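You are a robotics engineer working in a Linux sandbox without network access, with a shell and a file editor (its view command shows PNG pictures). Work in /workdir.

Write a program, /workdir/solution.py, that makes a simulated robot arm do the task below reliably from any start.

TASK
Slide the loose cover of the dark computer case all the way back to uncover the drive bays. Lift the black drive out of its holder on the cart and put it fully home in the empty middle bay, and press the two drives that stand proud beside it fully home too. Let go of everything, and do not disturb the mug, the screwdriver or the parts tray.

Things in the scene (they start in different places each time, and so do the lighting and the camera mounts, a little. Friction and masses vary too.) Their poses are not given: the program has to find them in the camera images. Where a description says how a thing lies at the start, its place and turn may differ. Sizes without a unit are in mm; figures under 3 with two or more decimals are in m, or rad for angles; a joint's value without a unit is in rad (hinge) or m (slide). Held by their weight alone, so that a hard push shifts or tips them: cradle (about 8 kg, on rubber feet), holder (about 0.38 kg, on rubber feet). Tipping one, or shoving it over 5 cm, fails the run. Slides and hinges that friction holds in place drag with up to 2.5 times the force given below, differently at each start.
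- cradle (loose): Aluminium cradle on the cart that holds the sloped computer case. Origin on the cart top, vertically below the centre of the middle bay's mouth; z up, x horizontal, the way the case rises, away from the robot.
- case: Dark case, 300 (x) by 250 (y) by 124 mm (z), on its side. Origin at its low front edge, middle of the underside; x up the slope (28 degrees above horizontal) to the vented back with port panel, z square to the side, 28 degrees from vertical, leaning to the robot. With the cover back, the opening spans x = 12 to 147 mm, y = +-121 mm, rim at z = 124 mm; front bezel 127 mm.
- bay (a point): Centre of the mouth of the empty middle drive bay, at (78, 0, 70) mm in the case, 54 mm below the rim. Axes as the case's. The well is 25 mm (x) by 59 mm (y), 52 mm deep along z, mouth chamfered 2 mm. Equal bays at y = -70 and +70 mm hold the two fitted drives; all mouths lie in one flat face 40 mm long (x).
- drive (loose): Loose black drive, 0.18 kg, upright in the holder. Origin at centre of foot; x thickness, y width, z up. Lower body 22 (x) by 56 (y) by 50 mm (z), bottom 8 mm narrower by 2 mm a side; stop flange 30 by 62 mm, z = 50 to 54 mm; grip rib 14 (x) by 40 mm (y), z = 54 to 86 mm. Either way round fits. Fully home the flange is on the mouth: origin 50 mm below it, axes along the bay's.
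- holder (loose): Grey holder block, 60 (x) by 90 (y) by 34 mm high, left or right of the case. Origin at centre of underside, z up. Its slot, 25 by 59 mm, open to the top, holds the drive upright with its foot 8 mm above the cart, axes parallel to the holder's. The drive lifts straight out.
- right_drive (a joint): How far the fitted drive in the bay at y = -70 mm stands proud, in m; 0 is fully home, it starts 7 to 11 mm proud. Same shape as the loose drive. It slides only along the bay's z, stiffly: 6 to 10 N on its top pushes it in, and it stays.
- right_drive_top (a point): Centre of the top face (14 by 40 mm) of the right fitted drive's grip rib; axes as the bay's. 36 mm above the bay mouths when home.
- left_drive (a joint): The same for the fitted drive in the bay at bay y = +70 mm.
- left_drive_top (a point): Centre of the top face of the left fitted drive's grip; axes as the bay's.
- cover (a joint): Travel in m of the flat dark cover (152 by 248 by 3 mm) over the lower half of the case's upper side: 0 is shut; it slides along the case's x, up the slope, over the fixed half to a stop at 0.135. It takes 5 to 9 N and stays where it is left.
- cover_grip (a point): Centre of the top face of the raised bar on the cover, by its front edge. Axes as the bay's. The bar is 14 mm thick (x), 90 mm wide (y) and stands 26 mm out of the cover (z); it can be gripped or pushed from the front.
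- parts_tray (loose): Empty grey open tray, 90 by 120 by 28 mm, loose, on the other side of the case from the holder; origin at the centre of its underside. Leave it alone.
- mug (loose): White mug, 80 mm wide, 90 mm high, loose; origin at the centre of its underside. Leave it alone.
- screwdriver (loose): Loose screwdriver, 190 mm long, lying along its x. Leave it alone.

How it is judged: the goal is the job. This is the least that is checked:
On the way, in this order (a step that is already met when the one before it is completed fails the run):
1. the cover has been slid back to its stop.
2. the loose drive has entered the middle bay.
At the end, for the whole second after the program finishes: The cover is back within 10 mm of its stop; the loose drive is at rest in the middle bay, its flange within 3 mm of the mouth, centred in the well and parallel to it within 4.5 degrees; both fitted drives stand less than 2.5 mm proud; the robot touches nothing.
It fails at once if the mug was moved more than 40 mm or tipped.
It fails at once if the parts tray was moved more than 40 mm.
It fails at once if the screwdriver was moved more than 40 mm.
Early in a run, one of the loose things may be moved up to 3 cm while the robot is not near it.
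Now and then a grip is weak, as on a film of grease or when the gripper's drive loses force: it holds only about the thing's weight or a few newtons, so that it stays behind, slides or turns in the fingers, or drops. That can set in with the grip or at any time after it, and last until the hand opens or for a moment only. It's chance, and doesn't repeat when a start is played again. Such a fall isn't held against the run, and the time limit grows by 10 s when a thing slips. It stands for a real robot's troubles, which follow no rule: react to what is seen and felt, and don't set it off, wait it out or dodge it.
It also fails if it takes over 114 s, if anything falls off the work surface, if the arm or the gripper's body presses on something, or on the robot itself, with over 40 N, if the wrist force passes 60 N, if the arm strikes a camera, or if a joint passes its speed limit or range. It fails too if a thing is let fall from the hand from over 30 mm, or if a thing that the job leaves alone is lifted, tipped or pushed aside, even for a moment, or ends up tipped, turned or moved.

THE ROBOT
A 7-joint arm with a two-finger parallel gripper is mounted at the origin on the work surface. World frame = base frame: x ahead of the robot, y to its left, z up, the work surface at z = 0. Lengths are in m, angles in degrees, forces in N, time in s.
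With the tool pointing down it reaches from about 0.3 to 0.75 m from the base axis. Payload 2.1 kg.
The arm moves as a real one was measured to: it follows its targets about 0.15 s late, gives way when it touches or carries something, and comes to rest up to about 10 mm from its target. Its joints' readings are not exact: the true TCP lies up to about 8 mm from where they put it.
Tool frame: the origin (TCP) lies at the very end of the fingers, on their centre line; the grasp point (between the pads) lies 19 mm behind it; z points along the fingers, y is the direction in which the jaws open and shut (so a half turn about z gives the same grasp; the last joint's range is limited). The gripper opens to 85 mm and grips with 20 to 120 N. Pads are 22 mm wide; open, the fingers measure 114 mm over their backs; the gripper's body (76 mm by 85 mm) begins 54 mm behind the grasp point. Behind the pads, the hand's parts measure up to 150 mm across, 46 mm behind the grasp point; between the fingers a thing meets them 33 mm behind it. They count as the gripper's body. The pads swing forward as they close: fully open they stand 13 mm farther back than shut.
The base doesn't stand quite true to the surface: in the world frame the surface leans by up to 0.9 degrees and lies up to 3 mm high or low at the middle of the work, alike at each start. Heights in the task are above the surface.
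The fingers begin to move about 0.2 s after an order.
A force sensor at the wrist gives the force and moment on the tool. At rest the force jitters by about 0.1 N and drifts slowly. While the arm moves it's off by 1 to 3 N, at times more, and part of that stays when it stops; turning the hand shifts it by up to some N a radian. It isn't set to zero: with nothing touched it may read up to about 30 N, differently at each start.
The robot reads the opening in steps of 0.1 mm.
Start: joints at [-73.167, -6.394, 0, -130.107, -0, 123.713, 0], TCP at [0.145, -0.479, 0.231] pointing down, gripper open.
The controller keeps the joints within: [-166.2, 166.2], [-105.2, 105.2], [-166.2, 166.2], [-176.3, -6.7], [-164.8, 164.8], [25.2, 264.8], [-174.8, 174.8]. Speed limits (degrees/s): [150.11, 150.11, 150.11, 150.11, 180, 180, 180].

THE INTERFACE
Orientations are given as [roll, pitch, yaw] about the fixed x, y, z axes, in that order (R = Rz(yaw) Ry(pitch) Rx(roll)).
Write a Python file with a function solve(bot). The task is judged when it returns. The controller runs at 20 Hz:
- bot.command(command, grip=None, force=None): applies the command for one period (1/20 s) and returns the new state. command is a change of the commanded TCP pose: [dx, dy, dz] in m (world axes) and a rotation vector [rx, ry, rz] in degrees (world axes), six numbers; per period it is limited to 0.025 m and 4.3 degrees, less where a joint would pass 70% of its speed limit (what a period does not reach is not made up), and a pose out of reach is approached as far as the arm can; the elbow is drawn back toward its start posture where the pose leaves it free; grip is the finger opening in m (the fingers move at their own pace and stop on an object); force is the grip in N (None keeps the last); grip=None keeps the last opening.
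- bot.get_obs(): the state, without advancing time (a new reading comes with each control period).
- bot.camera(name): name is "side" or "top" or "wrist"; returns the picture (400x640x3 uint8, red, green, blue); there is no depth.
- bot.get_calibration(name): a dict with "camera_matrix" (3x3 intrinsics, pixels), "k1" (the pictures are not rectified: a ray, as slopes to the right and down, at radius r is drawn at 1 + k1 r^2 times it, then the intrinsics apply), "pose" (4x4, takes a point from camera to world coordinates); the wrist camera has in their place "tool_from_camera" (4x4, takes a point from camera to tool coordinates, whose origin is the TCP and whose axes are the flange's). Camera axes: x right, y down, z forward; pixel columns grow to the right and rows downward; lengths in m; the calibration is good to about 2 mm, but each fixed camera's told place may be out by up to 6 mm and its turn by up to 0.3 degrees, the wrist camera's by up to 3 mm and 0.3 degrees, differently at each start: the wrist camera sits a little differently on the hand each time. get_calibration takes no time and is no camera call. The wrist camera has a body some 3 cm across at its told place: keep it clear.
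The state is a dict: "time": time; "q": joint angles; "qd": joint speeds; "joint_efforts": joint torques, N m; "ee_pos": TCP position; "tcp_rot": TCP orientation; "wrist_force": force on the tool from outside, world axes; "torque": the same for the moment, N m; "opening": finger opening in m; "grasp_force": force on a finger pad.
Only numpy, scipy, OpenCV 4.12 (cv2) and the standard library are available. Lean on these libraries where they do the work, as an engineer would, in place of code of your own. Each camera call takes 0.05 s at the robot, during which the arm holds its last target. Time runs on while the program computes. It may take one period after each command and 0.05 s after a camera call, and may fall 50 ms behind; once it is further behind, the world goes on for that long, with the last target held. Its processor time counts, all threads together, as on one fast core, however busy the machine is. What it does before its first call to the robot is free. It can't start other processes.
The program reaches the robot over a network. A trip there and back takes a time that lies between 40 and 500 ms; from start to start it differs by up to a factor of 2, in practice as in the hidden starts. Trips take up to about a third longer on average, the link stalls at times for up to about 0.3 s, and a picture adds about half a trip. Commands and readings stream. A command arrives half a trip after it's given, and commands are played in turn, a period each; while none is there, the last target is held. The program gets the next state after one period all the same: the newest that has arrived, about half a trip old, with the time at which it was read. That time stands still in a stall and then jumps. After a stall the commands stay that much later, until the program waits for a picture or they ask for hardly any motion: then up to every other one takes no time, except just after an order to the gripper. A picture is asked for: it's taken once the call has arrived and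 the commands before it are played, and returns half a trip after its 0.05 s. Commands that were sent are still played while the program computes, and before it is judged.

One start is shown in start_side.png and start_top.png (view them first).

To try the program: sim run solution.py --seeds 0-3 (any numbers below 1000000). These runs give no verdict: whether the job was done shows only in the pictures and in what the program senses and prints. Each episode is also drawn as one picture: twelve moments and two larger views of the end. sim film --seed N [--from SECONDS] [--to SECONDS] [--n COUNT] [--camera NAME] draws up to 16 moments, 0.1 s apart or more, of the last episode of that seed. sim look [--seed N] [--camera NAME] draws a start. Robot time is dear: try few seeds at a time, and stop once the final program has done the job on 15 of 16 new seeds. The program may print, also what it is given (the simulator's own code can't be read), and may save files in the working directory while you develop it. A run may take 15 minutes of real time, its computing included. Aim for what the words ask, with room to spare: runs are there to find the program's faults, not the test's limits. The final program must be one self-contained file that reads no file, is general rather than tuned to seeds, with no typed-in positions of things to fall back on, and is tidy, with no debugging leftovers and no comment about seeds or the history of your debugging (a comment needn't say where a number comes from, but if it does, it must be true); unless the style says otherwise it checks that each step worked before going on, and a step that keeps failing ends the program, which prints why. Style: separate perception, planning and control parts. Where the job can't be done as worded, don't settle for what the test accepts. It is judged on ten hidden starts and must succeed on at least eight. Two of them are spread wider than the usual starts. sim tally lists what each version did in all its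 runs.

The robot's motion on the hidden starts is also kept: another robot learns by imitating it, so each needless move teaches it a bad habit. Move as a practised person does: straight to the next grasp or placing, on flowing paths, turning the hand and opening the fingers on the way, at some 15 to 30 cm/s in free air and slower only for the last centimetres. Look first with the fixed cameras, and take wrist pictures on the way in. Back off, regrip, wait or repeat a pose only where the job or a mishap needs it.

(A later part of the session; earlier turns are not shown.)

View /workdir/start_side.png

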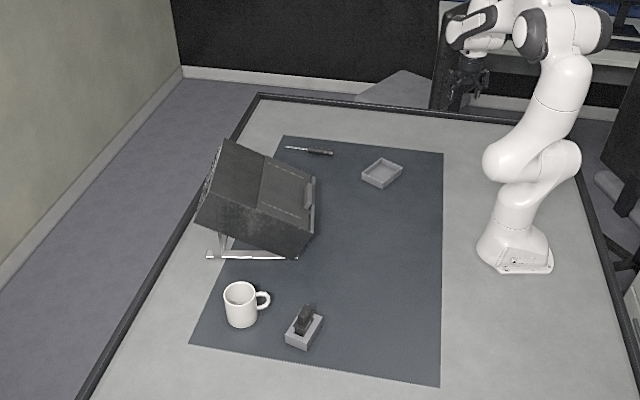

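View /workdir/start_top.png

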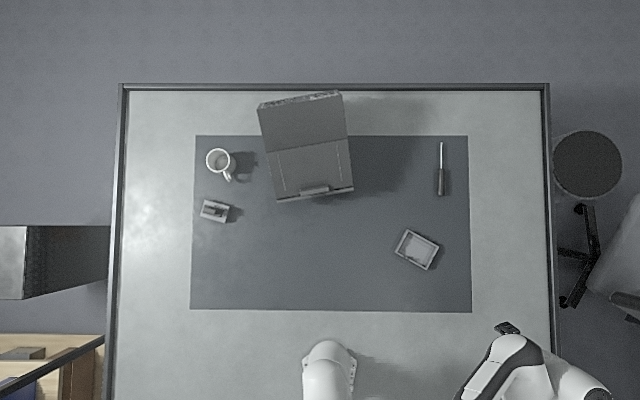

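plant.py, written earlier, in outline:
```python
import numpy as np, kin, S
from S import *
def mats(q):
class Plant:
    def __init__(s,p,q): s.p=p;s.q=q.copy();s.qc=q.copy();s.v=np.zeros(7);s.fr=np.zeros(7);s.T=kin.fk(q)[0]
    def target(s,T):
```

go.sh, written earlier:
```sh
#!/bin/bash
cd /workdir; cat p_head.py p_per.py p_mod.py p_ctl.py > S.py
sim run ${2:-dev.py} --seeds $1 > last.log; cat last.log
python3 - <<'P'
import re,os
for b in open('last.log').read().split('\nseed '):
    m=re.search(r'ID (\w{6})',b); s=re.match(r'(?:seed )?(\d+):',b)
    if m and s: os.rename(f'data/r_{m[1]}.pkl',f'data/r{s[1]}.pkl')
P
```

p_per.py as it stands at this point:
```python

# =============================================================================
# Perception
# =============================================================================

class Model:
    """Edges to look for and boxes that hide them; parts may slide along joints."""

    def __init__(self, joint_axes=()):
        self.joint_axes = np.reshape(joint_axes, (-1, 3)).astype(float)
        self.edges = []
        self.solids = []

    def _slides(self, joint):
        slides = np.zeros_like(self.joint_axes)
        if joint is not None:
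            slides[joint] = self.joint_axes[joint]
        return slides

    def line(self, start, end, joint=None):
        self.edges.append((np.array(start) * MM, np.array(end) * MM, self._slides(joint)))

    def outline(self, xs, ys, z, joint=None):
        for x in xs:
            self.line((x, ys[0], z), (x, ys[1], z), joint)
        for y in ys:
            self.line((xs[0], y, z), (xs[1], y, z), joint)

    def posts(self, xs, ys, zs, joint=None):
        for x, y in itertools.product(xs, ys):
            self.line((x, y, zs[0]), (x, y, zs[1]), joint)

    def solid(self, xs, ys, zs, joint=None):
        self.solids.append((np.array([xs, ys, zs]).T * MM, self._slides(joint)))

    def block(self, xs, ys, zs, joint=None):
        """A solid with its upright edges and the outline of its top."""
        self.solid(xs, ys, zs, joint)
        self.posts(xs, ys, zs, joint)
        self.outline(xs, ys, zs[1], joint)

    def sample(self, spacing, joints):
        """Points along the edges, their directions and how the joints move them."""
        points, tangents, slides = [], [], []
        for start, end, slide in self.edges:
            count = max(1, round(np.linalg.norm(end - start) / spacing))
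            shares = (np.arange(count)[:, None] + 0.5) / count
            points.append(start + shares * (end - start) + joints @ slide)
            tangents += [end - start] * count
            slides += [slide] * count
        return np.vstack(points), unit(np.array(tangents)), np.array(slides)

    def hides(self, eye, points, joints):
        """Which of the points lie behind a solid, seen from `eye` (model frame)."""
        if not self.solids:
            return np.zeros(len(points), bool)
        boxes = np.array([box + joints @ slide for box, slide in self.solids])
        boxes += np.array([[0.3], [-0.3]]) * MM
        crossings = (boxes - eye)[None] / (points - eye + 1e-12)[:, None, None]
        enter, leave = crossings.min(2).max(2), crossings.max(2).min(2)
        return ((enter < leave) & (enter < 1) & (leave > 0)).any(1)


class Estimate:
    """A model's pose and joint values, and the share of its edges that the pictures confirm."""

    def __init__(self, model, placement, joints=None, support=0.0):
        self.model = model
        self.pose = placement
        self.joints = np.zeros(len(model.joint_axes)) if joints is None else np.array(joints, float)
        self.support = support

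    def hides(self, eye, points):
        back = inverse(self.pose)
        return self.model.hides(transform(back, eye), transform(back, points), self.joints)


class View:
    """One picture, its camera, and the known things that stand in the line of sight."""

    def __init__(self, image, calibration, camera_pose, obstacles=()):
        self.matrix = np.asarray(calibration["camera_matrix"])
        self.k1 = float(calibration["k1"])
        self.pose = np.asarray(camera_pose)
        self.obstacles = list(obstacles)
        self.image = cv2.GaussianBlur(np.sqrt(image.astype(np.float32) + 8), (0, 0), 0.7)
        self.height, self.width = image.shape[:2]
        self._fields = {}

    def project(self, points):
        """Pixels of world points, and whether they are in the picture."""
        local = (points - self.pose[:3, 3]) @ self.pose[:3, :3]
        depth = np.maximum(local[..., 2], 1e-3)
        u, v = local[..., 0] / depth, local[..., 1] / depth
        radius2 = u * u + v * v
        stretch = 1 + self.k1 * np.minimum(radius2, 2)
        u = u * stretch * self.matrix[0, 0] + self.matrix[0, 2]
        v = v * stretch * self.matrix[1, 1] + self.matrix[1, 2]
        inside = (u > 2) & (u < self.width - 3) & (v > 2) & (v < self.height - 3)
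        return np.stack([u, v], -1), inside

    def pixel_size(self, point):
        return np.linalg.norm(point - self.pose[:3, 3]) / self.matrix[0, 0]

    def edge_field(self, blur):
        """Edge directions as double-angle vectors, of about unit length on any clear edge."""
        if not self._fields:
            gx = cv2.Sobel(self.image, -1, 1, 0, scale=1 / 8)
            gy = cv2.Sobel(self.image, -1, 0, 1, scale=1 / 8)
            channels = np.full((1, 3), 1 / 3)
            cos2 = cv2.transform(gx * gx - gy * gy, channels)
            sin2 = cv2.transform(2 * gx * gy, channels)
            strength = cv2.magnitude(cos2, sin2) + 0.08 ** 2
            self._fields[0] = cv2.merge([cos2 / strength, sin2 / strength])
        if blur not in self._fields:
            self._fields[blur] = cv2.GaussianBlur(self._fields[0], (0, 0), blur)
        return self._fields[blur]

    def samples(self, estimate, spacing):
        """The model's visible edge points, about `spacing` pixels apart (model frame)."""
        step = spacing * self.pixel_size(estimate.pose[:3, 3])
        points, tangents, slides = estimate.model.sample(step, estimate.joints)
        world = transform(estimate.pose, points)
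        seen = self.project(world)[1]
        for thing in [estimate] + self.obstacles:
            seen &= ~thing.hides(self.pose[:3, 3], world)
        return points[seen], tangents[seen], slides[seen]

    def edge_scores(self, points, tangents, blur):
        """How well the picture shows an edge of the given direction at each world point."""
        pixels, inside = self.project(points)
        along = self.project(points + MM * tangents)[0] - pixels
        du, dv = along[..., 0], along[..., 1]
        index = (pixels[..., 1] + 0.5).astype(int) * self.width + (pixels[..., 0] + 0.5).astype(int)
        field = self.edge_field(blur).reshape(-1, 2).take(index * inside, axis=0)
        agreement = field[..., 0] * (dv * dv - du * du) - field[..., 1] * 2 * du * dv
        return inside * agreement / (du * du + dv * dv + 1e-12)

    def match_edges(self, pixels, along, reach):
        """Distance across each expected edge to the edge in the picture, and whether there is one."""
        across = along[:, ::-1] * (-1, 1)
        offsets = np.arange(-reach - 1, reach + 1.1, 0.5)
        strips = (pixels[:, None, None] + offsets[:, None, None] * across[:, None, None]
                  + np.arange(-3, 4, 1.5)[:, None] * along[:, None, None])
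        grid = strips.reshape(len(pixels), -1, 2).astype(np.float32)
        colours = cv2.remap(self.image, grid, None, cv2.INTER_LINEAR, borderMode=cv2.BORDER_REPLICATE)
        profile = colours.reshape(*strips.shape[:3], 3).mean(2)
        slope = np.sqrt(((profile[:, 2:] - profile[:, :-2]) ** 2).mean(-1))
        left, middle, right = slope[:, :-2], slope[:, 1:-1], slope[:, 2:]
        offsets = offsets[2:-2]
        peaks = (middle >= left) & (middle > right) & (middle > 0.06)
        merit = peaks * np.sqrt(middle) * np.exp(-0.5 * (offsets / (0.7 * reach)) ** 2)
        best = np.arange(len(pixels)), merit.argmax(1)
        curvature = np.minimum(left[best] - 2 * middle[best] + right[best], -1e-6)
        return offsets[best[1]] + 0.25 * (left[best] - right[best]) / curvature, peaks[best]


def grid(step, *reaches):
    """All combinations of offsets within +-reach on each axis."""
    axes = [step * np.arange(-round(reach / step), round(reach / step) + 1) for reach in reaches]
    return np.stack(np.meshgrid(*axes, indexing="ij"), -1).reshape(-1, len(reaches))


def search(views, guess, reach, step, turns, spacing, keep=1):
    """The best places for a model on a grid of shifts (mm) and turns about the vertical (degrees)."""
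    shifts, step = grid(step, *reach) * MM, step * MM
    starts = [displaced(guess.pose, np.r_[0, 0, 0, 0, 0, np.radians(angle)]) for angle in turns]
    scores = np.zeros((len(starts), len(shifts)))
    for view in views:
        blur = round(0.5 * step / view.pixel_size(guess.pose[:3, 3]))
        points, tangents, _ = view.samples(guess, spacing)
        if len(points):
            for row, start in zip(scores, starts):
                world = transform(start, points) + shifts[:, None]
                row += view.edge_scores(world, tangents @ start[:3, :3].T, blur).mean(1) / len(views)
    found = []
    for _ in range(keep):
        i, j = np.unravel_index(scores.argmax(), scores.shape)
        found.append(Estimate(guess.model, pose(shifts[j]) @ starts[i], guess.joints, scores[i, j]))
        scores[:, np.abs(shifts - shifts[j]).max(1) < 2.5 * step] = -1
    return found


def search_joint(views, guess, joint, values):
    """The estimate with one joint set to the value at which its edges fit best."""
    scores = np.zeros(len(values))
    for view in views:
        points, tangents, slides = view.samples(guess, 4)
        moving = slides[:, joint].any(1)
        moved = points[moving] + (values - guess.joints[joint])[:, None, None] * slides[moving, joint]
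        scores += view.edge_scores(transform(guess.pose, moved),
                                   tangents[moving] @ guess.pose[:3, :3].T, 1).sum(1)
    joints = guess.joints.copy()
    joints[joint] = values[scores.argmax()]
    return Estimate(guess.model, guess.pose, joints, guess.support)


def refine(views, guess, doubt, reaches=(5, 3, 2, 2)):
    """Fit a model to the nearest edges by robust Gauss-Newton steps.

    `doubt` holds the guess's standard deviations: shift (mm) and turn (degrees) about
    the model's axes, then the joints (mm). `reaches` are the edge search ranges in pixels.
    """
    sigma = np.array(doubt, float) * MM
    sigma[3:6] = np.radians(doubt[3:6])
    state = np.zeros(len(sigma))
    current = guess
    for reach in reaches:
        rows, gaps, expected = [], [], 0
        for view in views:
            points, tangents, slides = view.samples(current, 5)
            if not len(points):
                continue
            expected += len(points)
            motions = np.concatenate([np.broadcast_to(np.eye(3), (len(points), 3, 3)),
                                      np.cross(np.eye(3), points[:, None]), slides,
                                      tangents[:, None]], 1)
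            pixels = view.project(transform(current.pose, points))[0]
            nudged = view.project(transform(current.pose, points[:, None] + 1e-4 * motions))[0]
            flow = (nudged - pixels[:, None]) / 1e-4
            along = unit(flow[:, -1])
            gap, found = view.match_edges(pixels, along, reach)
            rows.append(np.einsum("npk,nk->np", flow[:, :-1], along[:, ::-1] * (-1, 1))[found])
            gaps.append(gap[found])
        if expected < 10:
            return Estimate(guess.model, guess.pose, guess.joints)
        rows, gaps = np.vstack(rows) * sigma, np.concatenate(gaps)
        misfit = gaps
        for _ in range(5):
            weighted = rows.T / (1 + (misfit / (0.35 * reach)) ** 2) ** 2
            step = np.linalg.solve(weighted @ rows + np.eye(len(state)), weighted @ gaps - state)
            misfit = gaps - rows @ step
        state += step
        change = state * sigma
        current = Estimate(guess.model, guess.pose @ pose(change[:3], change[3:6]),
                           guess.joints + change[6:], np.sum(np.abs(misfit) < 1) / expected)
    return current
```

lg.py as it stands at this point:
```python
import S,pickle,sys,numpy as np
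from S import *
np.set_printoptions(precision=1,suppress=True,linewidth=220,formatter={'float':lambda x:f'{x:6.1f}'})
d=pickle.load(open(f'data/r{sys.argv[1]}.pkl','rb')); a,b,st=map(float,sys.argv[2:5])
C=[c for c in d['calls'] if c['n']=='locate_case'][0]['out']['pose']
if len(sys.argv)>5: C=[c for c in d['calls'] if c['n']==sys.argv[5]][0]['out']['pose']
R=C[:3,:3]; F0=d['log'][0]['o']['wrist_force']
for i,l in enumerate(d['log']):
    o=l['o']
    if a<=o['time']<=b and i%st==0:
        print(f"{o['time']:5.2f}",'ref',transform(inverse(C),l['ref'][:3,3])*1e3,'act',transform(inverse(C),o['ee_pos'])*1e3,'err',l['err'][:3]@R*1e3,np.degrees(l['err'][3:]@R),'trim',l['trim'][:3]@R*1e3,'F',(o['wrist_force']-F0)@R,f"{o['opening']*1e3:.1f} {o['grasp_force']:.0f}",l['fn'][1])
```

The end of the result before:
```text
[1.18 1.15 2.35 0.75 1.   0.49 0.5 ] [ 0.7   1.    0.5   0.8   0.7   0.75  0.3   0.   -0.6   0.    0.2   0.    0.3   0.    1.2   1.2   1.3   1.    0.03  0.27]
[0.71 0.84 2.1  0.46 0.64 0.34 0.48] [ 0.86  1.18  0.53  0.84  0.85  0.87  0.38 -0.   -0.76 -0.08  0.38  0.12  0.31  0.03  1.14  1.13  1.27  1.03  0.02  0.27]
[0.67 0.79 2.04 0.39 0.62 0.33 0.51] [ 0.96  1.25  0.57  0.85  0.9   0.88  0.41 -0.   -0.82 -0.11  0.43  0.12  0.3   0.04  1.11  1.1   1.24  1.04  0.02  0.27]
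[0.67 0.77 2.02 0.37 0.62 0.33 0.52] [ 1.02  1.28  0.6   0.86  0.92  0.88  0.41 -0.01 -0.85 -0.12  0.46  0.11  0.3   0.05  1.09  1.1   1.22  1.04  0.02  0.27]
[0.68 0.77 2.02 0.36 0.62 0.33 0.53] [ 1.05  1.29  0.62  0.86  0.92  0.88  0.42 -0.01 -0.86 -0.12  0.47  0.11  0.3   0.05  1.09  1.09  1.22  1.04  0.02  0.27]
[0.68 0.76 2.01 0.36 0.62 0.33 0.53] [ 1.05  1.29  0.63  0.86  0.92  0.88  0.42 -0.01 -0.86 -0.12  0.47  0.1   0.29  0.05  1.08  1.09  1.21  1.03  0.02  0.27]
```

```bash
cd /workdir; cp p_ctl.py p_ctl_old.py; cat > p_ctl.py <<'E'

# =============================================================================
# Control
# =============================================================================

class Friction:
    """Predicts how far joint friction will hold the compliant arm back from its target."""

    # Modified Denavit-Hartenberg rows: link length, link twist, joint offset.
    LINKS = ((0, 0, 0.333), (0, -90, 0), (0, 90, 0.316), (0.0825, 90, 0),
             (-0.0825, -90, 0.384), (0, 90, 0), (0.088, 90, 0.107))
    JOINT_STIFFNESS = np.diag([40, 30, 50, 25, 35, 25, 10])
    FLANGE_STIFFNESS = np.diag([750, 750, 750, 15, 15, 15])
    TORQUES = np.array([0.95, 1.2, 0.6, 0.8, 0.85, 0.8, 0.4])
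    SHARE = 0.85
    REVERSAL = 0.003    # joint travel over which the friction torque builds up
    NULL = 1

    def __init__(self):
        self.direction = np.zeros(7)

    def lead(self, state, move):
        """The offset to add to the target while the TCP makes `move` in this period."""
        frames = [np.eye(4)]
        for (length, twist, offset), angle in zip(self.LINKS, state["q"]):
            frames.append(frames[-1] @ pose(length * X, np.radians(twist) * X)
                          @ pose(offset * Z, np.radians(angle) * Z))
        axes, origins = np.array(frames)[1:, :3, 2], np.array(frames)[1:, :3, 3]
        tcp, flange = (np.hstack([np.cross(axes, point - origins), axes]).T
                       for point in (state["ee_pos"], origins[-1]))
        drift = np.radians(state["qd"]) * PERIOD * self.NULL
        travel = drift + np.linalg.pinv(tcp) @ (move - tcp @ drift)
        self.direction = np.clip(self.direction + travel / self.REVERSAL, -1, 1)
        stiffness = self.JOINT_STIFFNESS + flange.T @ self.FLANGE_STIFFNESS @ flange
        return tcp @ np.linalg.solve(stiffness, self.SHARE * self.TORQUES * self.direction)


class Arm:
    SMOOTHING = np.hanning(12)[1:-1] / np.hanning(12).sum()
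    TURN_SPEED = np.radians(50)
    GAIN = 1.2
    THRU = 1
    TRIM_LIMIT = np.r_[[12 * MM] * 3, [np.radians(3)] * 3]

    def __init__(self, bot):
        self.bot = bot
        self.state = bot.get_obs()
        self.sent = self.reference = self.target = self.aim = self.pose
        self.targets = deque([self.target] * len(self.SMOOTHING), len(self.SMOOTHING))
        self.trail = deque([self.target] * 15, 15)
        self.trim = np.zeros(6)
        self.error = np.zeros(6)
        self.friction = Friction()
        self.grip = self.grip_force = None

    @property
    def pose(self):
        return pose(self.state["ee_pos"], Rotation.from_euler("xyz", self.state["tcp_rot"], degrees=True).as_rotvec())

    def step(self, target, correct=True):
        self.target = target
        self.targets.append(target)
        mean = np.tensordot(self.SMOOTHING, np.array(self.targets), 1)
        u, _, vt = np.linalg.svd(mean[:3, :3])
        mean[:3, :3] = u @ vt
        self.reference = mean
        self.trail.append(mean)
        aim = displaced(mean, self.trim*self.THRU)
        wanted = displaced(mean, self.trim+self.friction.lead(self.state, difference(aim, self.aim)))
        self.aim=aim
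        move = difference(wanted, self.sent)
        self.sent = wanted
        before = self.state["time"]
        self.state = self.bot.command(np.r_[move[:3], np.degrees(move[3:])], self.grip, self.grip_force)
        self.grip = self.grip_force = None
        if self.state["time"] > before:
            self._update_trim(correct)

    def _update_trim(self,correct):
        trail = np.array(self.trail)[:-3]
        trail = (trail[:-1, None] + np.linspace(0, 1, 8)[:, None, None] * np.diff(trail, axis=0)[:, None]).reshape(-1, 4, 4)
        actual = self.pose
        gaps = (((trail - actual)[:, :3] * (0.1, 0.1, 0.1, 1)) ** 2).sum((1, 2))
        self.error = difference(trail[gaps.argmin()], actual)
        speed=np.linalg.norm(trail[-1,:3,3]-trail[0,:3,3])/.55
        if correct: self.trim = np.clip(self.trim + self.GAIN * PERIOD * self.error/(1+(speed/self.VS)**2), -self.TRIM_LIMIT, self.TRIM_LIMIT)
    VS=.15
    def move(self, goal, speed):
        start, move = self.target, difference(goal, self.target)
        duration = max(np.linalg.norm(move[:3]) / speed, np.linalg.norm(move[3:]) / self.TURN_SPEED)
        count = max(1, int(np.ceil(duration / PERIOD)))
        for i in range(1, count + 1):
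            self.step(displaced(start, move * i / count))

    def wait(self, seconds,correct=True):
        for _ in range(round(seconds / PERIOD)):
            self.step(self.target,correct)
def hand(frame,x,y,z,lean): return frame@shift(x,y,z)@turn(Y,lean)@turn(X,180)
E
cat p_head.py p_per.py p_mod.py p_ctl.py > S.py
cat > tune.py <<'E'
from plant import *
from multiprocessing import Pool
np.set_printoptions(precision=1,suppress=True,linewidth=220,formatter={'float':lambda x:f'{x:4.1f}'})
class Bot:
    def __init__(s,p,delay,rng): s.pl=Plant(p,kin.Q0);s.T=s.pl.T;s.t=0;s.rng=rng;s.h=deque([s.obs()]*delay,delay)
    def obs(s):
        T=kin.fk(s.pl.q)[0];return dict(time=s.t,q=np.degrees(s.pl.q),qd=np.degrees(s.pl.v)+s.rng.normal(0,.12,7),ee_pos=T[:3,3],tcp_rot=Rotation.from_matrix(T[:3,:3]).as_euler('xyz',degrees=True))
    def get_obs(s): return s.h[0]
    def command(s,c,g,f):
        s.T=displaced(s.T,np.r_[c[:3],np.radians(c[3:])]);s.pl.target(s.T);s.pl.run(.05);s.t+=.05;s.h.append(s.obs());return s.h[0]
    def pause(s):
        for i in range(9): s.pl.run(.05);s.t+=.05;s.h.append(s.obs())
def trial(a):
    seed,cfg=a;rng=np.random.default_rng(seed);p=np.load('plant.npy');p[:7]*=rng.uniform(.8,1.2,7);p[7:14]*=rng.uniform(0,1.3)
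    Friction.SHARE,Friction.REVERSAL,Friction.NULL,Arm.GAIN,Arm.THRU,Arm.VS=cfg
    b=Bot(p,rng.integers(4,8),rng);arm=Arm(b);y=rng.uniform(-.12,.12)
    C=pose((rng.uniform(.46,.6),y,.021))@turn(Z,rng.uniform(-10,10))@turn(Y,-28);H=pose((C[0,3]-.11,y+rng.choice([-1,1])*.31,0))@turn(Z,rng.uniform(-20,20))
    E=[]
    def rec(F):
        arm.wait(.5);e=difference(arm.target,kin.fk(b.pl.q)[0]);arm.wait(.15);e=difference(arm.target,kin.fk(b.pl.q)[0]);E.append(np.r_[e[:3]@F[:3,:3]*1e3,np.degrees(np.linalg.norm(e[3:]))])
    def look(): arm.wait(.65);b.pause()
    arm.move(hand(C,60,0,215,18),.3);look();arm.move(hand(C,0,0,165,18),.2);arm.move(hand(C,0,0,139,18),.08);rec(C)
    arm.move(hand(C,130,0,139,18),.08);arm.move(hand(C,78,0,165,10),.15);look()
    for y in(70,-70):
        arm.move(hand(C,78,y,150,10),.2);arm.move(hand(C,78,y,118,10),.08);rec(C);arm.move(hand(C,78,y,150,10),.15)
    arm.move(hand(C,78,-70,190,10),.25);arm.move(hand(H,0,0,220,10),.3);arm.move(hand(H,0,0,165,10),.3);look()
    H=H@shift(*rng.normal(0,5,2));arm.move(hand(H,0,0,120,10),.15);arm.move(hand(H,0,0,67,10),.08);rec(H);arm.wait(.5,False)
    arm.move(hand(H,0,0,100,10),.1);rec(H);arm.move(hand(H,0,0,220,10),.25);arm.move(hand(C,78,0,215,10),.25);arm.move(hand(C,78,0,190,10),.2);look()
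    C=C@shift(*rng.normal(0,2,2));arm.move(hand(C,78,0,134,10),.07);rec(C)
    return np.array(E)
if __name__=='__main__':
  with Pool(4) as pool:
    for cfg in eval(__import__('sys').argv[1]):
        E=np.array(pool.map(trial,[(s,cfg) for s in range(12)]));print(cfg,*np.sqrt((E**2).mean(0)),'max',abs(E[:,-1]).max(0),flush=True)
E
time OPENBLAS_NUM_THREADS=1 python3 tune.py "[(0,.003,1,1.6,1,9),(0,.003,1,1.6,1,.15),(.85,.003,1,1.2,1,.15),(.85,.003,0,1.2,1,.15),(.85,.003,1,1.2,0,.15),(.85,.001,1,1.2,0,.15),(.85,.006,1,1.2,1,.15),(.85,.003,1,.7,1,.15),(.7,.003,1,1.2,1,.15),(1,.003,1,1.2,1,.15),(.85,.003,1,1.2,1,9)]"
```

```text
multiprocessing.pool.RemoteTraceback: 
"""
Traceback (most recent call last):
  File "/workdir/tune.py", line 16, in trial
    b=Bot(p,rng.integers(4,8),rng);arm=Arm(b);y=rng.uniform(-.12,.12)
  File "/workdir/tune.py", line 5, in __init__
    def __init__(s,p,delay,rng): s.pl=Plant(p,kin.Q0);s.T=s.pl.T;s.t=0;s.rng=rng;s.h=deque([s.obs()]*delay,delay)
                                                                                     ~~~~~^^^^^^^^^^^^^^^^^^^^^^^
TypeError: an integer is required
"""

The above exception was the direct cause of the following exception:

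Traceback (most recent call last):
  File "/workdir/tune.py", line 34, in <module>
    E=np.array(pool.map(trial,[(s,cfg) for s in range(12)]));print(cfg,*np.sqrt((E**2).mean(0)),'max',abs(E[:,-1]).max(0),flush=True)
               ~~~~~~~~^^^^^^^^^^^^^^^^^^^^^^^^^^^^^^^^^^^^
TypeError: an integer is required

real	0m0.741s
user	0m0.561s
sys	0m0.200s
```

```bash
cd /workdir; sed -i 's/rng.integers(4,8)/int(rng.integers(4,8))/' tune.py; time OPENBLAS_NUM_THREADS=1 python3 tune.py "[(0,.003,1,1.6,1,9),(0,.003,1,1.6,1,.15),(.85,.003,1,1.2,1,.15),(.85,.003,0,1.2,1,.15),(.85,.003,1,1.2,0,.15),(.85,.001,1,1.2,0,.15),(.85,.006,1,1.2,1,.15),(.85,.003,1,.7,1,.15),(.7,.003,1,1.2,1,.15),(1,.003,1,1.2,1,.15),(.85,.003,1,1.2,1,9)]"
```

```text
(0, 0.003, 1, 1.6, 1, 9) [ 0.6  0.7  0.4  0.6] [ 1.7  1.5  2.5  0.6] [ 3.4  1.7  6.1  1.2] [ 0.9  0.8  1.8  0.5] [ 3.6  1.3  3.5  1.0] [ 1.7  0.7  4.5  0.6] max [ 2.2  1.8  6.3  1.2]
(0, 0.003, 1, 1.6, 1, 0.15) [ 0.4  1.1  0.7  0.9] [ 1.1  1.4  2.8  0.4] [ 3.3  1.5  4.6  0.9] [ 1.2  1.1  1.8  0.4] [ 4.6  1.9  3.2  1.3] [ 2.0  0.7  4.3  0.3] max [ 2.5  1.5  5.5  0.6]
(0.85, 0.003, 1, 1.2, 1, 0.15) [ 0.8  0.4  0.8  0.4] [ 1.7  0.5  1.9  0.2] [ 0.3  0.7  0.9  0.4] [ 0.5  0.7  0.7  0.2] [ 0.7  0.4  1.9  0.2] [ 1.2  1.0  0.8  0.2] max [ 1.4  2.2  1.5  0.3]
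(0.85, 0.003, 0, 1.2, 1, 0.15) [ 0.8  2.1  0.9  0.5] [ 1.9  0.8  2.1  0.3] [ 0.4  0.9  0.9  0.4] [ 0.9  0.4  0.8  0.3] [ 0.7  0.6  2.0  0.5] [ 1.2  0.5  0.8  0.1] max [ 1.4  0.9  1.4  0.2]
(0.85, 0.003, 1, 1.2, 0, 0.15) [ 0.6  0.4  0.8  0.4] [ 1.8  0.6  1.8  0.2] [ 0.3  0.7  0.8  0.4] [ 0.5  0.8  0.5  0.3] [ 0.8  0.3  1.9  0.3] [ 1.5  1.2  0.9  0.2] max [ 1.8  2.7  1.6  0.4]
(0.85, 0.001, 1, 1.2, 0, 0.15) [ 0.6  0.4  0.9  0.4] [ 1.7  0.4  1.7  0.2] [ 0.5  0.6  0.7  0.4] [ 0.4  0.8  0.6  0.3] [ 1.0  0.3  1.9  0.2] [ 1.3  1.2  0.9  0.2] max [ 1.6  2.7  1.6  0.4]
(0.85, 0.006, 1, 1.2, 1, 0.15) [ 0.8  0.5  0.7  0.5] [ 1.9  0.6  2.0  0.2] [ 0.3  1.0  0.9  0.4] [ 0.6  0.7  0.6  0.3] [ 0.5  0.9  1.9  0.3] [ 1.4  0.9  0.8  0.2] max [ 1.7  1.7  1.3  0.3]
(0.85, 0.003, 1, 0.7, 1, 0.15) [ 0.4  0.3  0.7  0.4] [ 1.3  0.5  1.6  0.2] [ 0.3  0.8  0.9  0.2] [ 0.3  0.4  0.9  0.2] [ 1.0  0.4  1.5  0.3] [ 0.8  0.7  0.6  0.1] max [ 1.0  1.1  1.1  0.2]
(0.7, 0.003, 1, 1.2, 1, 0.15) [ 0.6  0.5  0.6  0.5] [ 1.5  0.6  1.3  0.2] [ 0.7  0.7  0.5  0.4] [ 0.6  0.7  0.6  0.2] [ 1.0  0.4  1.0  0.4] [ 1.2  0.9  1.5  0.2] max [ 1.5  1.8  2.3  0.2]
(1, 0.003, 1, 1.2, 1, 0.15) [ 1.0  0.4  1.1  0.3] [ 1.9  0.5  2.4  0.2] [ 0.8  0.8  1.5  0.3] [ 0.3  0.7  0.9  0.2] [ 0.5  0.4  2.9  0.2] [ 1.1  1.1  0.5  0.2] max [ 1.3  2.5  1.0  0.3]
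(0.85, 0.003, 1, 1.2, 1, 9) [ 1.3  0.6  1.6  0.4] [ 2.0  0.6  2.1  0.3] [ 0.8  0.8  1.7  0.5] [ 0.8  0.8  1.1  0.2] [ 0.6  0.4  1.7  0.2] [ 1.2  1.0  1.3  0.2] max [ 1.6  2.0  2.2  0.3]

real	1m40.299s
user	6m28.033s
sys	0m0.155s
```

```bash
cd /workdir; python3 - <<'E'
s=open('p_per.py').read()
a=s.index('def search(views');b=s.index('def search_joint')
s=s[:a]+'''def turned(placement, angles, axis=Z, pivot=None):
    """The pose turned by each of the angles (degrees) about an axis through `pivot` or its origin."""
    centre = pose(placement[:3, 3] if pivot is None else pivot)
    return [centre @ turn(axis, angle) @ inverse(centre) @ placement for angle in angles]


def search(views, guess, starts, reach, step, spacing, keep=1, axes=np.eye(3)):
    """The best places for a model among the poses `starts`, each shifted over a grid (mm)."""
    shifts, step = grid(step, *reach) @ axes.T * MM, step * MM
    scores = np.zeros((len(starts), len(shifts)))
    for view in views:
        blur = round(0.5 * step / view.pixel_size(guess.pose[:3, 3]))
        for row, start in zip(scores, starts):
            points, tangents, _ = view.samples(Estimate(guess.model, start, guess.joints), spacing)
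            if len(points):
                world = transform(start, points) + shifts[:, None]
                row += view.edge_scores(world, tangents @ start[:3, :3].T, blur).mean(1) / len(views)
    found = []
    for _ in range(keep):
        i, j = np.unravel_index(scores.argmax(), scores.shape)
        found.append(Estimate(guess.model, pose(shifts[j]) @ starts[i], guess.joints, scores[i, j]))
        scores[:, np.abs(shifts - shifts[j]).max(1) < 2.5 * step] = -1
    return found


'''+s[b:]
s=s.replace('''        self.solids = []

''','''        self.solids = []
        self._samples = {}

''',1)
s=s.replace('''        points, tangents, slides = [], [], []
        for start, end, slide in self.edges:
            count = max(1, round(np.linalg.norm(end - start) / spacing))
            shares = (np.arange(count)[:, None] + 0.5) / count
            points.append(start + shares * (end - start) + joints @ slide)
            tangents += [end - start] * count
            slides += [slide] * count
        return np.vstack(points), unit(np.array(tangents)), np.array(slides)
''','''        starts, ends, slides = (np.array(column) for column in zip(*self.edges))
        counts = np.maximum(1, np.linalg.norm(ends - starts, axis=1) / spacing + 0.5).astype(int)
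        edge = np.repeat(np.arange(len(counts)), counts)
        shares = (np.arange(len(edge)) - (counts.cumsum() - counts)[edge] + 0.5) / counts[edge]
        spans = (ends - starts)[edge]
        return starts[edge] + shares[:, None] * spans + joints @ slides[edge], unit(spans), slides[edge]
''').replace("        self._samples = {}\n","")
open('p_per.py','w').write(s)
E
cat > p_mod.py <<'E'

def best(estimates):
    return max(estimates, key=lambda estimate: estimate.support)


# ---- The things -------------------------------------------------------------

SLOPE = 28
CASE_HEIGHT = 21                    # of the case's low front edge above the cart
COVER_TRAVEL = 135
BAR_FRONT, BAR_TOP = 17, 154        # the cover's bar in the case, with the cover shut
BAY_X, MOUTH_Z, HOME_Z = 78, 70, 20
RIB_TOP = 86
COVER, RIGHT, LEFT, MIDDLE = range(4)
BAY_Y = {RIGHT: -70, LEFT: 70, MIDDLE: 0}


def add_drive_head(model, x=0, y=0, z=0, joint=None):
    """The flange and grip rib of a drive whose foot is at (x, y, z)."""
    model.block((x - 15, x + 15), (y - 31, y + 31), (z + 50, z + 54), joint)
    model.block((x - 7, x + 7), (y - 20, y + 20), (z + 54, z + RIB_TOP), joint)


def case_model(bays=()):
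    """The case; `bays` names the bays in which a drive shows when the cover is back."""
    model = Model([X, Z, Z, Z])
    model.solid((0, 300), (-125, 125), (0, 4))
    model.solid((0, 12), (-125, 125), (0, 125))
    model.solid((147, 300), (-125, 125), (0, 124))
    model.outline((0, 300), (-125, 125), 0)
    model.posts((0, 300), (-125, 125), (0, 124))
    model.outline((0, 12), (-125, 125), 125)
    model.line((300, -125, 124), (300, 125, 124))
    for side in (-1, 1):
        model.solid((0, 300), sorted((121 * side, 125 * side)), (0, 124))
        model.line((12, 125 * side, 124), (300, 125 * side, 124))
    model.solid((12, 164), (-124, 124), (125, 128), COVER)
    for x in (12, 164):
        model.line((x, -124, 128), (x, 124, 128), COVER)
    model.block((BAR_FRONT, BAR_FRONT + 14), (-45, 45), (128, BAR_TOP), COVER)
    if bays:
        for y in (-121, 121):
            model.line((12, y, 124), (147, y, 124))
        model.outline((BAY_X - 20, BAY_X + 20), (-106, 106), MOUTH_Z)
        if MIDDLE not in bays:
            model.outline((BAY_X - 14.5, BAY_X + 14.5), (-31.5, 31.5), MOUTH_Z)
    for bay in bays:
        add_drive_head(model, BAY_X, BAY_Y[bay], HOME_Z, bay)
    return model


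def holder_model(loaded):
    model = Model()
    model.block((-30, 30), (-45, 45), (0, 34))
    model.outline((-30, 30), (-45, 45), 1)
    if loaded:
        model.block((-11, 11), (-28, 28), (34, 58))
        add_drive_head(model, z=8)
    else:
        model.outline((-12.5, 12.5), (-29.5, 29.5), 34)
    return model


def drive_model():
    model = Model()
    add_drive_head(model)
    model.block((-11, 11), (-28, 28), (8, 50))
    model.outline((-11, 11), (-28, 28), 8)
    return model


def hand_model(opening):
    """The fingers and their links, which hide part of every wrist picture."""
    model = Model()
    half, tip = opening / MM / 2, -13 * (opening / 0.085) ** 2
    for side in (-1, 1):
        model.solid((-12, 12), sorted((side * (half - 1), side * (half + 16))), (-60, tip))
        model.solid((-15, 15), sorted((side * (half - 4), side * (half + 40))), (-110, tip - 40))
    model.solid((-16, 16), (-70, 70), (-140, -62))
    return model


SHUT_CASE = case_model()
OPEN_CASE = case_model((RIGHT, LEFT))
FULL_CASE = case_model((RIGHT, LEFT, MIDDLE))
LOADED_HOLDER = holder_model(True)
EMPTY_HOLDER = holder_model(False)
DRIVE = drive_model()


# ---- Finding them -----------------------------------------------------------

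def polish(views, rough, step, turn_step, spacing):
    """Search finely around each of the coarse finds and keep the best."""
    angles = np.arange(-2, 3) * turn_step
    return best(search(views, guess, turned(guess.pose, angles), (3 * step, 3 * step, 0), step, spacing)[0]
                for guess in rough)


def find_case(top, side):
    """Search the arm's reach for the case in the fixed cameras' pictures."""
    guess = Estimate(SHUT_CASE, shift(550, 0, CASE_HEIGHT) @ turn(Y, -SLOPE), (8 * MM, 0, 0, 0))
    rough = search([top], guess, turned(guess.pose, range(-32, 33, 4)), (190, 260, 0), 12, 16, keep=5)
    case = search_joint([top, side], polish([top, side], rough, 4, 1.5, 8), COVER, np.arange(0, 40, 2) * MM)
    return refine([top, side], case, (5, 5, 5, 0.5, 0.5, 1, 3, 0, 0, 0), (3, 2, 2))


def find_holder(top, side, case):
    """Search both sides of the case for the holder with the drive in it."""
    rough = []
    for sign in (-1, 1):
        guess = Estimate(LOADED_HOLDER, pose(case.pose[:3, 3] * (1, 1, 0)) @ shift(-80, sign * 340))
        rough += search([top], guess, turned(guess.pose, range(-45, 46, 15)), (180, 160, 0), 8, 7, keep=4)
    return refine([top, side], polish([top, side], rough, 3, 5, 4), (5, 5, 2, 0.3, 0.3, 4), (2, 2))


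def locate_shut_case(view, case):
    """Fix the case and its cover from the wrist camera; it may have been moved a little."""
    rough = search([view], case, turned(case.pose, range(-4, 5, 2)), (44, 44, 8), 4, 25, keep=4)
    return best(refine([view], search_joint([view], guess, COVER, np.arange(0, 40) * MM),
                       (5, 5, 4, 0.7, 0.7, 2, 3, 0, 0, 0), (6, 4, 2, 2)) for guess in rough)


def locate_open_case(view, case):
    """Fix the case, its cover and the height of its drives from the wrist camera."""
    case = search([view], case, turned(case.pose, (-1, 0, 1)), (10, 10, 6), 2, 16)[0]
    case = refine([view], case, (3, 3, 3, 0.7, 0.7, 1, 3, 3, 3, 3), (6, 4))
    case = search_joint([view], case, COVER, np.arange(60, COVER_TRAVEL + 6) * MM)
    return refine([view], case, (3, 3, 3, 0.7, 0.7, 1, 3, 3, 3, 3), (3, 2, 2))


def locate_holder(view, holder):
    """Fix the holder from the wrist camera; it may have been moved a little."""
    rough = search([view], holder, turned(holder.pose, range(-16, 17, 4)), (48, 48, 4), 4, 12, keep=3)
    return best(refine([view], guess, (5, 5, 4, 0.7, 0.7, 3), (6, 4, 2, 2)) for guess in rough)


def locate_held_drive(view, hand, expected):
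    """Fix the drive between the fingers, where it may have slid or swung about the pads."""
    guess = Estimate(DRIVE, expected)
    pads = transform(hand, -17 * MM * Z)
    starts = turned(expected, range(-36, 37, 4), hand[:3, 1], pads)
    rough = search([view], guess, starts, (8, 0, 22), 2, 6, keep=4, axes=hand[:3, :3])
    return best(refine([view], start, (3, 1.5, 3, 0.7, 3, 1), (5, 3, 2, 2)) for start in [guess] + rough)

E
cat > p_plan.py <<'E'

# =============================================================================
# Planning
# =============================================================================

FAST, BRISK, SLOW = 0.28, 0.18, 0.08        # m/s: free air, near things, last centimetres

# The hand leans up the slope from the case's normal, which keeps the elbow off its limit.
PUSH_LEAN, WORK_LEAN = 18, 10
PUSH_HEIGHT = 141
PAD_HALF_WIDTH = 11


def hand_at(frame, x, y, z, lean):
    """The hand pointing down a thing's z axis, jaws along its y axis, TCP at (x, y, z) mm."""
    return frame @ shift(x, y, z) @ turn(Y, lean) @ turn(X, 180)


# The hand in the drive's frame, with the pads on the two ends of the rib.
GRASP = hand_at(np.eye(4), 0, 0, 75, WORK_LEAN) @ shift(z=17)


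def side_of(case, placement):
    """+1 if the pose lies to the left of the case, -1 if to the right."""
    return 1 if transform(inverse(case), placement[:3, 3])[1] > 0 else -1


def line(start, goal, speed):
    """Poses one period apart on the straight way to the goal."""
    move = difference(goal, start)
    duration = max(np.linalg.norm(move[:3]) / speed, np.linalg.norm(move[3:]) / np.radians(55))
    count = max(1, round(duration / PERIOD))
    return [displaced(start, move * i / count) for i in range(1, count + 1)]


def swing(start, goal):
    """Waypoints to the goal that curve around the robot's base instead of cutting close to it."""
    move = difference(goal, start)
    radii = np.linalg.norm(start[:2, 3]), np.linalg.norm(goal[:2, 3])
    route = []
    for share in np.linspace(0, 1, 7)[1:]:
        waypoint = displaced(start, move * share)
        waypoint[:2, 3] = unit(waypoint[:2, 3]) * np.interp(share, (0, 1), radii)
        route.append((waypoint, FAST))
    return route


def route_to_case(start, case):
    """To the pose from which the wrist camera sees the bezel and the cover's bar."""
    return swing(start, hand_at(case, 55, 0, 215, PUSH_LEAN))


def pushing_pose(case, cover, gap=0, lift=0):
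    """The closed fingers `gap` mm in front of the bar when the cover has travelled `cover` mm."""
    lean = np.radians(PUSH_LEAN)
    reach = PAD_HALF_WIDTH / np.cos(lean) + (BAR_TOP - PUSH_HEIGHT) * np.tan(lean)
    return hand_at(case, BAR_FRONT + cover - reach - gap, 0, PUSH_HEIGHT + lift, PUSH_LEAN)


def route_to_bar(case, cover):
    return [(pushing_pose(case, cover, 14, 28), BRISK), (pushing_pose(case, cover, 12), SLOW)]


def pressing_pose(case, bay, height):
    """The closed fingertips `height` mm above where a drive's top is when it is home."""
    return hand_at(case, BAY_X, BAY_Y[bay], HOME_Z + RIB_TOP + 1 + height, WORK_LEAN)


def bay_view(case, bay):
    """The pose above a bay from which the wrist camera sees all bays and the cover's edge."""
    return hand_at(case, BAY_X + 8, BAY_Y[bay], 165, WORK_LEAN)


def drive_at(frame, x, y, z, grasp):
    """The hand pose that puts the held drive's foot at (x, y, z) mm in a thing's frame."""
    return frame @ shift(x, y, z) @ grasp


def holder_view(holder):
    return drive_at(holder, 0, 0, 105, GRASP)


def route_to_holder(case, holder):
    """Out of the case, over its side wall and down to the view of the holder."""
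    side = side_of(case, holder)
    return [(hand_at(case, BAY_X, side * 85, 180, WORK_LEAN), BRISK),
            (drive_at(holder, 0, -side * 50, 150, GRASP), FAST), (holder_view(holder), BRISK)]


def route_to_grasp(holder):
    return [(drive_at(holder, 0, 0, 60, GRASP), BRISK), (drive_at(holder, 0, 0, 8, GRASP), SLOW)]


def over_wall(case, holder, grasp):
    """Waypoints that take the held drive over the case's side wall, from the outside in."""
    side = side_of(case, holder)
    return [(drive_at(case, BAY_X - 15, side * 195, 160, grasp), FAST),
            (drive_at(case, BAY_X, side * 30, 160, grasp), FAST)]


def route_to_bay(case, holder, grasp):
    """Straight up out of the holder, then over the wall to above the middle bay."""
    return [(drive_at(holder, 0, 0, 30, grasp), SLOW), (drive_at(holder, 0, 0, 85, grasp), BRISK),
            *over_wall(case, holder, grasp), (drive_at(case, BAY_X, 0, 118, grasp), BRISK)]

E
python3 - <<'E'
s=open('p_ctl.py').read()
s=s[:s.index('class Arm:')].replace("    NULL = 1\n","").replace(" * self.NULL","").replace("SHARE = 0.85","SHARE = 0.8         # a little less than all of it, so that the arm does not overshoot")
s+='''class Arm:
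    """Streams smoothed targets to the robot and trims away the error that remains."""

    SMOOTHING = np.hanning(12)[1:-1] / np.hanning(12).sum()
    TRIM_GAIN = 0.8
    TRIM_LIMIT = np.r_[[12 * MM] * 3, [np.radians(3)] * 3]

    def __init__(self, bot):
        self.bot = bot
        self.states = deque([bot.get_obs()], 6)
        self.target = self.reference = self.aim = self.sent = self.pose
        self.targets = deque([self.target] * len(self.SMOOTHING), len(self.SMOOTHING))
        self.trail = deque([self.target] * 15, 15)
        self.trim = np.zeros(6)
        self.error = np.zeros(6)
        self.friction = Friction()
        self.finger_order = (None, None)

    @property
    def state(self):
        return self.states[-1]

    @property
    def pose(self):
        rotation = Rotation.from_euler("xyz", self.state["tcp_rot"], degrees=True)
        return pose(self.state["ee_pos"], rotation.as_rotvec())

    def rate(self, key, periods):
        """How fast a reading has changed over the last periods."""
        old = self.states[max(-len(self.states), -1 - periods)]
        elapsed = max(self.state["time"] - old["time"], PERIOD)
        return (np.asarray(self.state[key]) - old[key]) / elapsed

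    def set_fingers(self, opening, force=None):
        """Order an opening (mm); the fingers move while the arm goes on."""
        self.finger_order = (opening * MM, force)

    def step(self, target, free=True):
        """One control period toward the target; the trim adapts only in free air."""
        self.target = target
        self.targets.append(target)
        self.reference = np.tensordot(self.SMOOTHING, np.array(self.targets), 1)
        self.reference[:3, :3] = Rotation.from_matrix(self.reference[:3, :3]).as_matrix()
        self.trail.append(self.reference)
        aim = displaced(self.reference, self.trim)
        wanted = displaced(aim, self.friction.lead(self.state, difference(aim, self.aim)))
        move = difference(wanted, self.sent)
        move /= max(1, np.linalg.norm(move[:3]) / 0.024, np.linalg.norm(move[3:]) / np.radians(4.2))
        self.aim, self.sent = aim, displaced(self.sent, move)
        state = self.bot.command(np.r_[move[:3], np.degrees(move[3:])], *self.finger_order)
        self.finger_order = (None, None)
        if state["time"] > self.state["time"]:
            self.states.append(state)
            self._track(free)

    def _track(self, free):
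        """Measure the error against the nearest of the recent targets, whatever the link's delay."""
        trail = np.array(self.trail)[:-3]
        shares = np.linspace(0, 1, 8)[:, None, None]
        trail = (trail[:-1, None] + shares * np.diff(trail, axis=0)[:, None]).reshape(-1, 4, 4)
        actual = self.pose
        gaps = (((trail - actual)[:, :3] * (0.1, 0.1, 0.1, 1)) ** 2).sum((1, 2))
        self.error = difference(trail[gaps.argmin()], actual)
        if free:
            gain = self.TRIM_GAIN / (1 + (np.linalg.norm(trail[-1, :3, 3] - trail[0, :3, 3]) / 0.08) ** 2)
            self.trim = np.clip(self.trim + gain * PERIOD * self.error, -self.TRIM_LIMIT, self.TRIM_LIMIT)

    def follow(self, route, watch=None):
        """Pass through (pose, speed) waypoints without stopping; `watch` is called every period."""
        for goal, speed in route:
            for target in line(self.target, goal, speed):
                self.step(target)
                if watch:
                    watch()

    def settle(self, speed=0.02):
        """Let the arm finish its move, until it is seen to be slower than `speed`."""
        for i in range(40):
            finishing = i < len(self.SMOOTHING)
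            if not finishing and np.linalg.norm(self.rate("ee_pos", 2)) < speed:
                break
            self.step(self.target, free=finishing)

    def line_up(self, axis, tolerance):
        """Wait, if need be, until the error across the axis is within the tolerance (mm)."""
        for _ in range(50):
            if np.linalg.norm(np.cross(self.error[:3], axis)) < tolerance * MM:
                break
            self.step(self.target)

    def wait_for_fingers(self):
        """Hold the pose until the fingers have carried out their order and stand still."""
        start = self.state["opening"]
        for _ in range(40):
            self.step(self.target, free=False)
            if abs(self.state["opening"] - start) > 3 * MM and abs(self.rate("opening", 2)) < 0.01:
                break

    def halt(self):
        """Drop the part of the move that the smoothing still holds back."""
        self.target = self.reference
        self.targets.extend([self.target] * len(self.SMOOTHING))

    def push(self, direction, end, top_speed, max_force, min_slide=0.0):
        """Push until a stop is felt near the pose `end`; returns how far short of it (mm) that was.

        A stop is the hand standing still under a rising force, after sliding at least
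        `min_slide` mm under load, or else any force above `max_force`.
        """
        unloaded = np.mean([state["wrist_force"] for state in self.states], 0)
        touched_at = None
        while True:
            short = (end[:3, 3] - self.state["ee_pos"]) @ direction / MM
            overrun = (self.target[:3, 3] - end[:3, 3]) @ direction / MM
            force = (unloaded - self.state["wrist_force"]) @ direction
            if force < 3:
                touched_at = None
            elif touched_at is None:
                touched_at = short
            stopped = (touched_at is not None and touched_at - short >= min_slide and short < 6
                       and self.rate("ee_pos", 3) @ direction < 0.005
                       and self.rate("wrist_force", 3) @ direction < -8)
            if stopped or force > max_force or short < -12 or overrun > 80:
                self.halt()
                return short
            speed = min(np.clip(short * MM / 0.9, 0.03, top_speed),
                        np.interp(max_force - force, (4, 16), (0.012, top_speed)))
            self.step(pose(direction * speed * PERIOD) @ self.target, free=False)

    def unload(self, direction, clearance):
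        """Draw back from a push until the hand is `clearance` mm off the thing."""
        depth = (self.target[:3, 3] - self.state["ee_pos"]) @ direction + clearance * MM
        for target in line(self.target, pose(-direction * max(depth, 0)) @ self.target, 0.12):
            self.step(target, free=False)
        self.calm = len(self.trail)

    def fixed_view(self, name):
        calibration = self.bot.get_calibration(name)
        return View(self.bot.camera(name), calibration, calibration["pose"])

    def wrist_view(self):
        """Come to rest and take a wrist picture."""
        self.settle()
        image = self.bot.camera("wrist")
        self.states.append(self.bot.get_obs())
        self.trail.extend([self.reference] * len(self.trail))
        calibration = self.bot.get_calibration("wrist")
        hand = Estimate(hand_model(self.state["opening"]), self.pose)
        return View(image, calibration, self.pose @ calibration["tool_from_camera"], [hand])

'''
s=s.replace("        self.finger_order = (None, None)\n\n    @property","        self.finger_order = (None, None)\n        self.calm = 0\n\n    @property")
s=s.replace("        if free:\n","        self.calm = max(self.calm - 1, 0)\n        if free and not self.calm:\n").replace("self.calm = len(self.trail)","self.calm = 10")
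open('p_ctl.py','w').write(s)
E
cat > p_task.py <<'E'

class Job:
    def __init__(self, bot):
        self.arm = Arm(bot)
    def run(self):
        arm=self.arm
        top,side=arm.fixed_view("top"),arm.fixed_view("side")
        case=find_case(top,side); top.obstacles=side.obstacles=[case]
        holder=find_holder(top,side,case)
        arm.set_fingers(0,60)
        arm.follow(route_to_case(arm.target,case.pose))
        c=locate_shut_case(arm.wrist_view(),case); print('case',difference(c.pose,case.pose)[:3]*1e3,c.joints[0],c.support,case.support,holder.support); case=c; C=case.pose
        arm.follow(route_to_bar(C,case.joints[COVER]/MM))
        print('cover',arm.push(C[:3,0],pushing_pose(C,COVER_TRAVEL),.12,32,10)); arm.unload(C[:3,0],15)
        order=(RIGHT,LEFT) if side_of(C,holder.pose)>0 else (LEFT,RIGHT)
        arm.follow([(bay_view(C,order[0]),BRISK)])
        case=locate_open_case(arm.wrist_view(),Estimate(OPEN_CASE,C,np.array([135,9,9,0])*MM)); print('open',(inverse(C)@case.pose@shift(78,0,70))[:3,3]*1e3-(78,0,70),case.joints*1e3,case.support); C=case.pose
        for b in order:
            arm.follow([(pressing_pose(C,b,40),BRISK),(pressing_pose(C,b,16),SLOW)])
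            print('press',arm.push(-C[:3,2],pressing_pose(C,b,0),.04,31,4)); arm.unload(-C[:3,2],40)
        arm.set_fingers(66)
        arm.follow(route_to_holder(C,holder.pose))
        h=locate_holder(arm.wrist_view(),holder); print('holder',difference(h.pose,holder.pose)[:3]*1e3,h.support); H=h.pose
        arm.follow(route_to_grasp(H)); 
        for _ in range(6): arm.step(arm.target)
        arm.set_fingers(0,70); arm.wait_for_fingers()
        print('grip',arm.state['opening'],(inverse(H@shift(z=8)@GRASP)@arm.pose)[:3,3]*1e3)
        arm.follow(route_to_bay(C,H,GRASP))
        v=arm.wrist_view(); d=locate_held_drive(v,arm.pose,arm.pose@inverse(GRASP)); G=inverse(d.pose)@arm.pose
        print('held',(GRASP@inverse(G))[:3,3]*1e3,np.degrees(difference(GRASP,G)[3:]),d.support,arm.state['opening'])
        if arm.state['opening']<.03: return
        v.obstacles.append(d)
        case=locate_open_case(v,Estimate(OPEN_CASE,C,np.array([135,0,0,0])*MM)); print('open',(inverse(C)@case.pose@shift(78,0,70))[:3,3]*1e3-(78,0,70),case.joints*1e3,case.support); C=case.pose
        arm.follow([(drive_at(C,BAY_X,0,78,G),.06)]); arm.line_up(C[:3,2],3)
        print('insert',arm.push(-C[:3,2],drive_at(C,BAY_X,0,HOME_Z,G),.06,18))
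        arm.set_fingers(56); arm.unload(-C[:3,2],0); arm.wait_for_fingers()
        arm.follow([(drive_at(C,BAY_X,0,60,G),.12),(bay_view(C,MIDDLE),BRISK)])
        case=locate_open_case(arm.wrist_view(),Estimate(FULL_CASE,C,np.array([135,0,0,0])*MM)); print('end',(inverse(C)@case.pose@shift(78,0,70))[:3,3]*1e3-(78,0,70),case.joints*1e3,case.support)
def solve(bot): Job(bot).run()
E
sed -i 's/p_mod.py p_ctl.py/p_mod.py p_plan.py p_ctl.py p_task.py/' go.sh; sed -i 's/precision=4/precision=1/' dev.py; sed -i "s/=='locate_case'/=='locate_shut_case'/" lg.py; ./go.sh 2-3
```

```text
seed 2: ran (30.7 s, 1.13 s of it while the program computed)
  peaks (forces smoothed over 0.04 s; joint_speed as a share of its limit): {'wrist_N': 30.22, 'joint_speed': 0.28}
  printed:
    case [16.4  9.   6.4] 0.01336788594520767 0.9411764705882353 0.8957654723127035 0.7431192660550459
    cover -0.8825287997562818
    open [-0.2  3.   3.9] [137.    8.4   9.7   0. ] 0.8135922330097087
    press 0.08236233186368785
    press -0.24277725380965065
    holder [ 1.4 -3.3  8.8] 0.9139784946236559
    grip 0.038836 [-0.6  0.7  0.6]
    held [30.8  0.  19.1] [ -0.  -17.1  -0. ] 0.925 0.038836
    open [ 0.9 -2.1 -1.2] [60.4 -1.  -0.6  0. ] 0.734966592427617
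    insert 38.54281125150519
    end [-0.1  0.6  1.1] [59.4 -0.4 -1.8 -5. ] 0.7198364008179959
    ID 0a7a9c
seed 3: ran (31.21 s, 0.98 s of it while the program computed)
  peaks (forces smoothed over 0.04 s; joint_speed as a share of its limit): {'wrist_N': 38.99, 'joint_speed': 0.28}
  printed:
    case [27.3 -5.8 -0. ] 0.009400947233347508 0.8939929328621908 0.9333333333333333 0.7117117117117117
    cover -3.4469953310769648
    open [-0.4  0.7  5.1] [136.8   8.9  10.1   0. ] 0.8706365503080082
    press -1.799150587619153
    press -2.895134971019355
    holder [3.3 2.1 8.6] 0.8105263157894737
    grip 0.038836 [-0.2  0.4  0.8]
    held [28.3  0.  21.9] [  0.  -16.   -0.3] 0.95 0.038836
    open [ 0.8 -1.3 -1.3] [59.9 -0.7 -1.8  0. ] 0.7892376681614349
    insert 55.056825082411294
    end [-0.1  0.1 -0.3] [60.  -1.5 -2.5 -0.5] 0.7151639344262295
    ID 18e569
seed 2 drawn, picture: /workdir/pics/film_18_2.png
seed 3 drawn, picture: /workdir/pics/film_18_3.png
2 run
```

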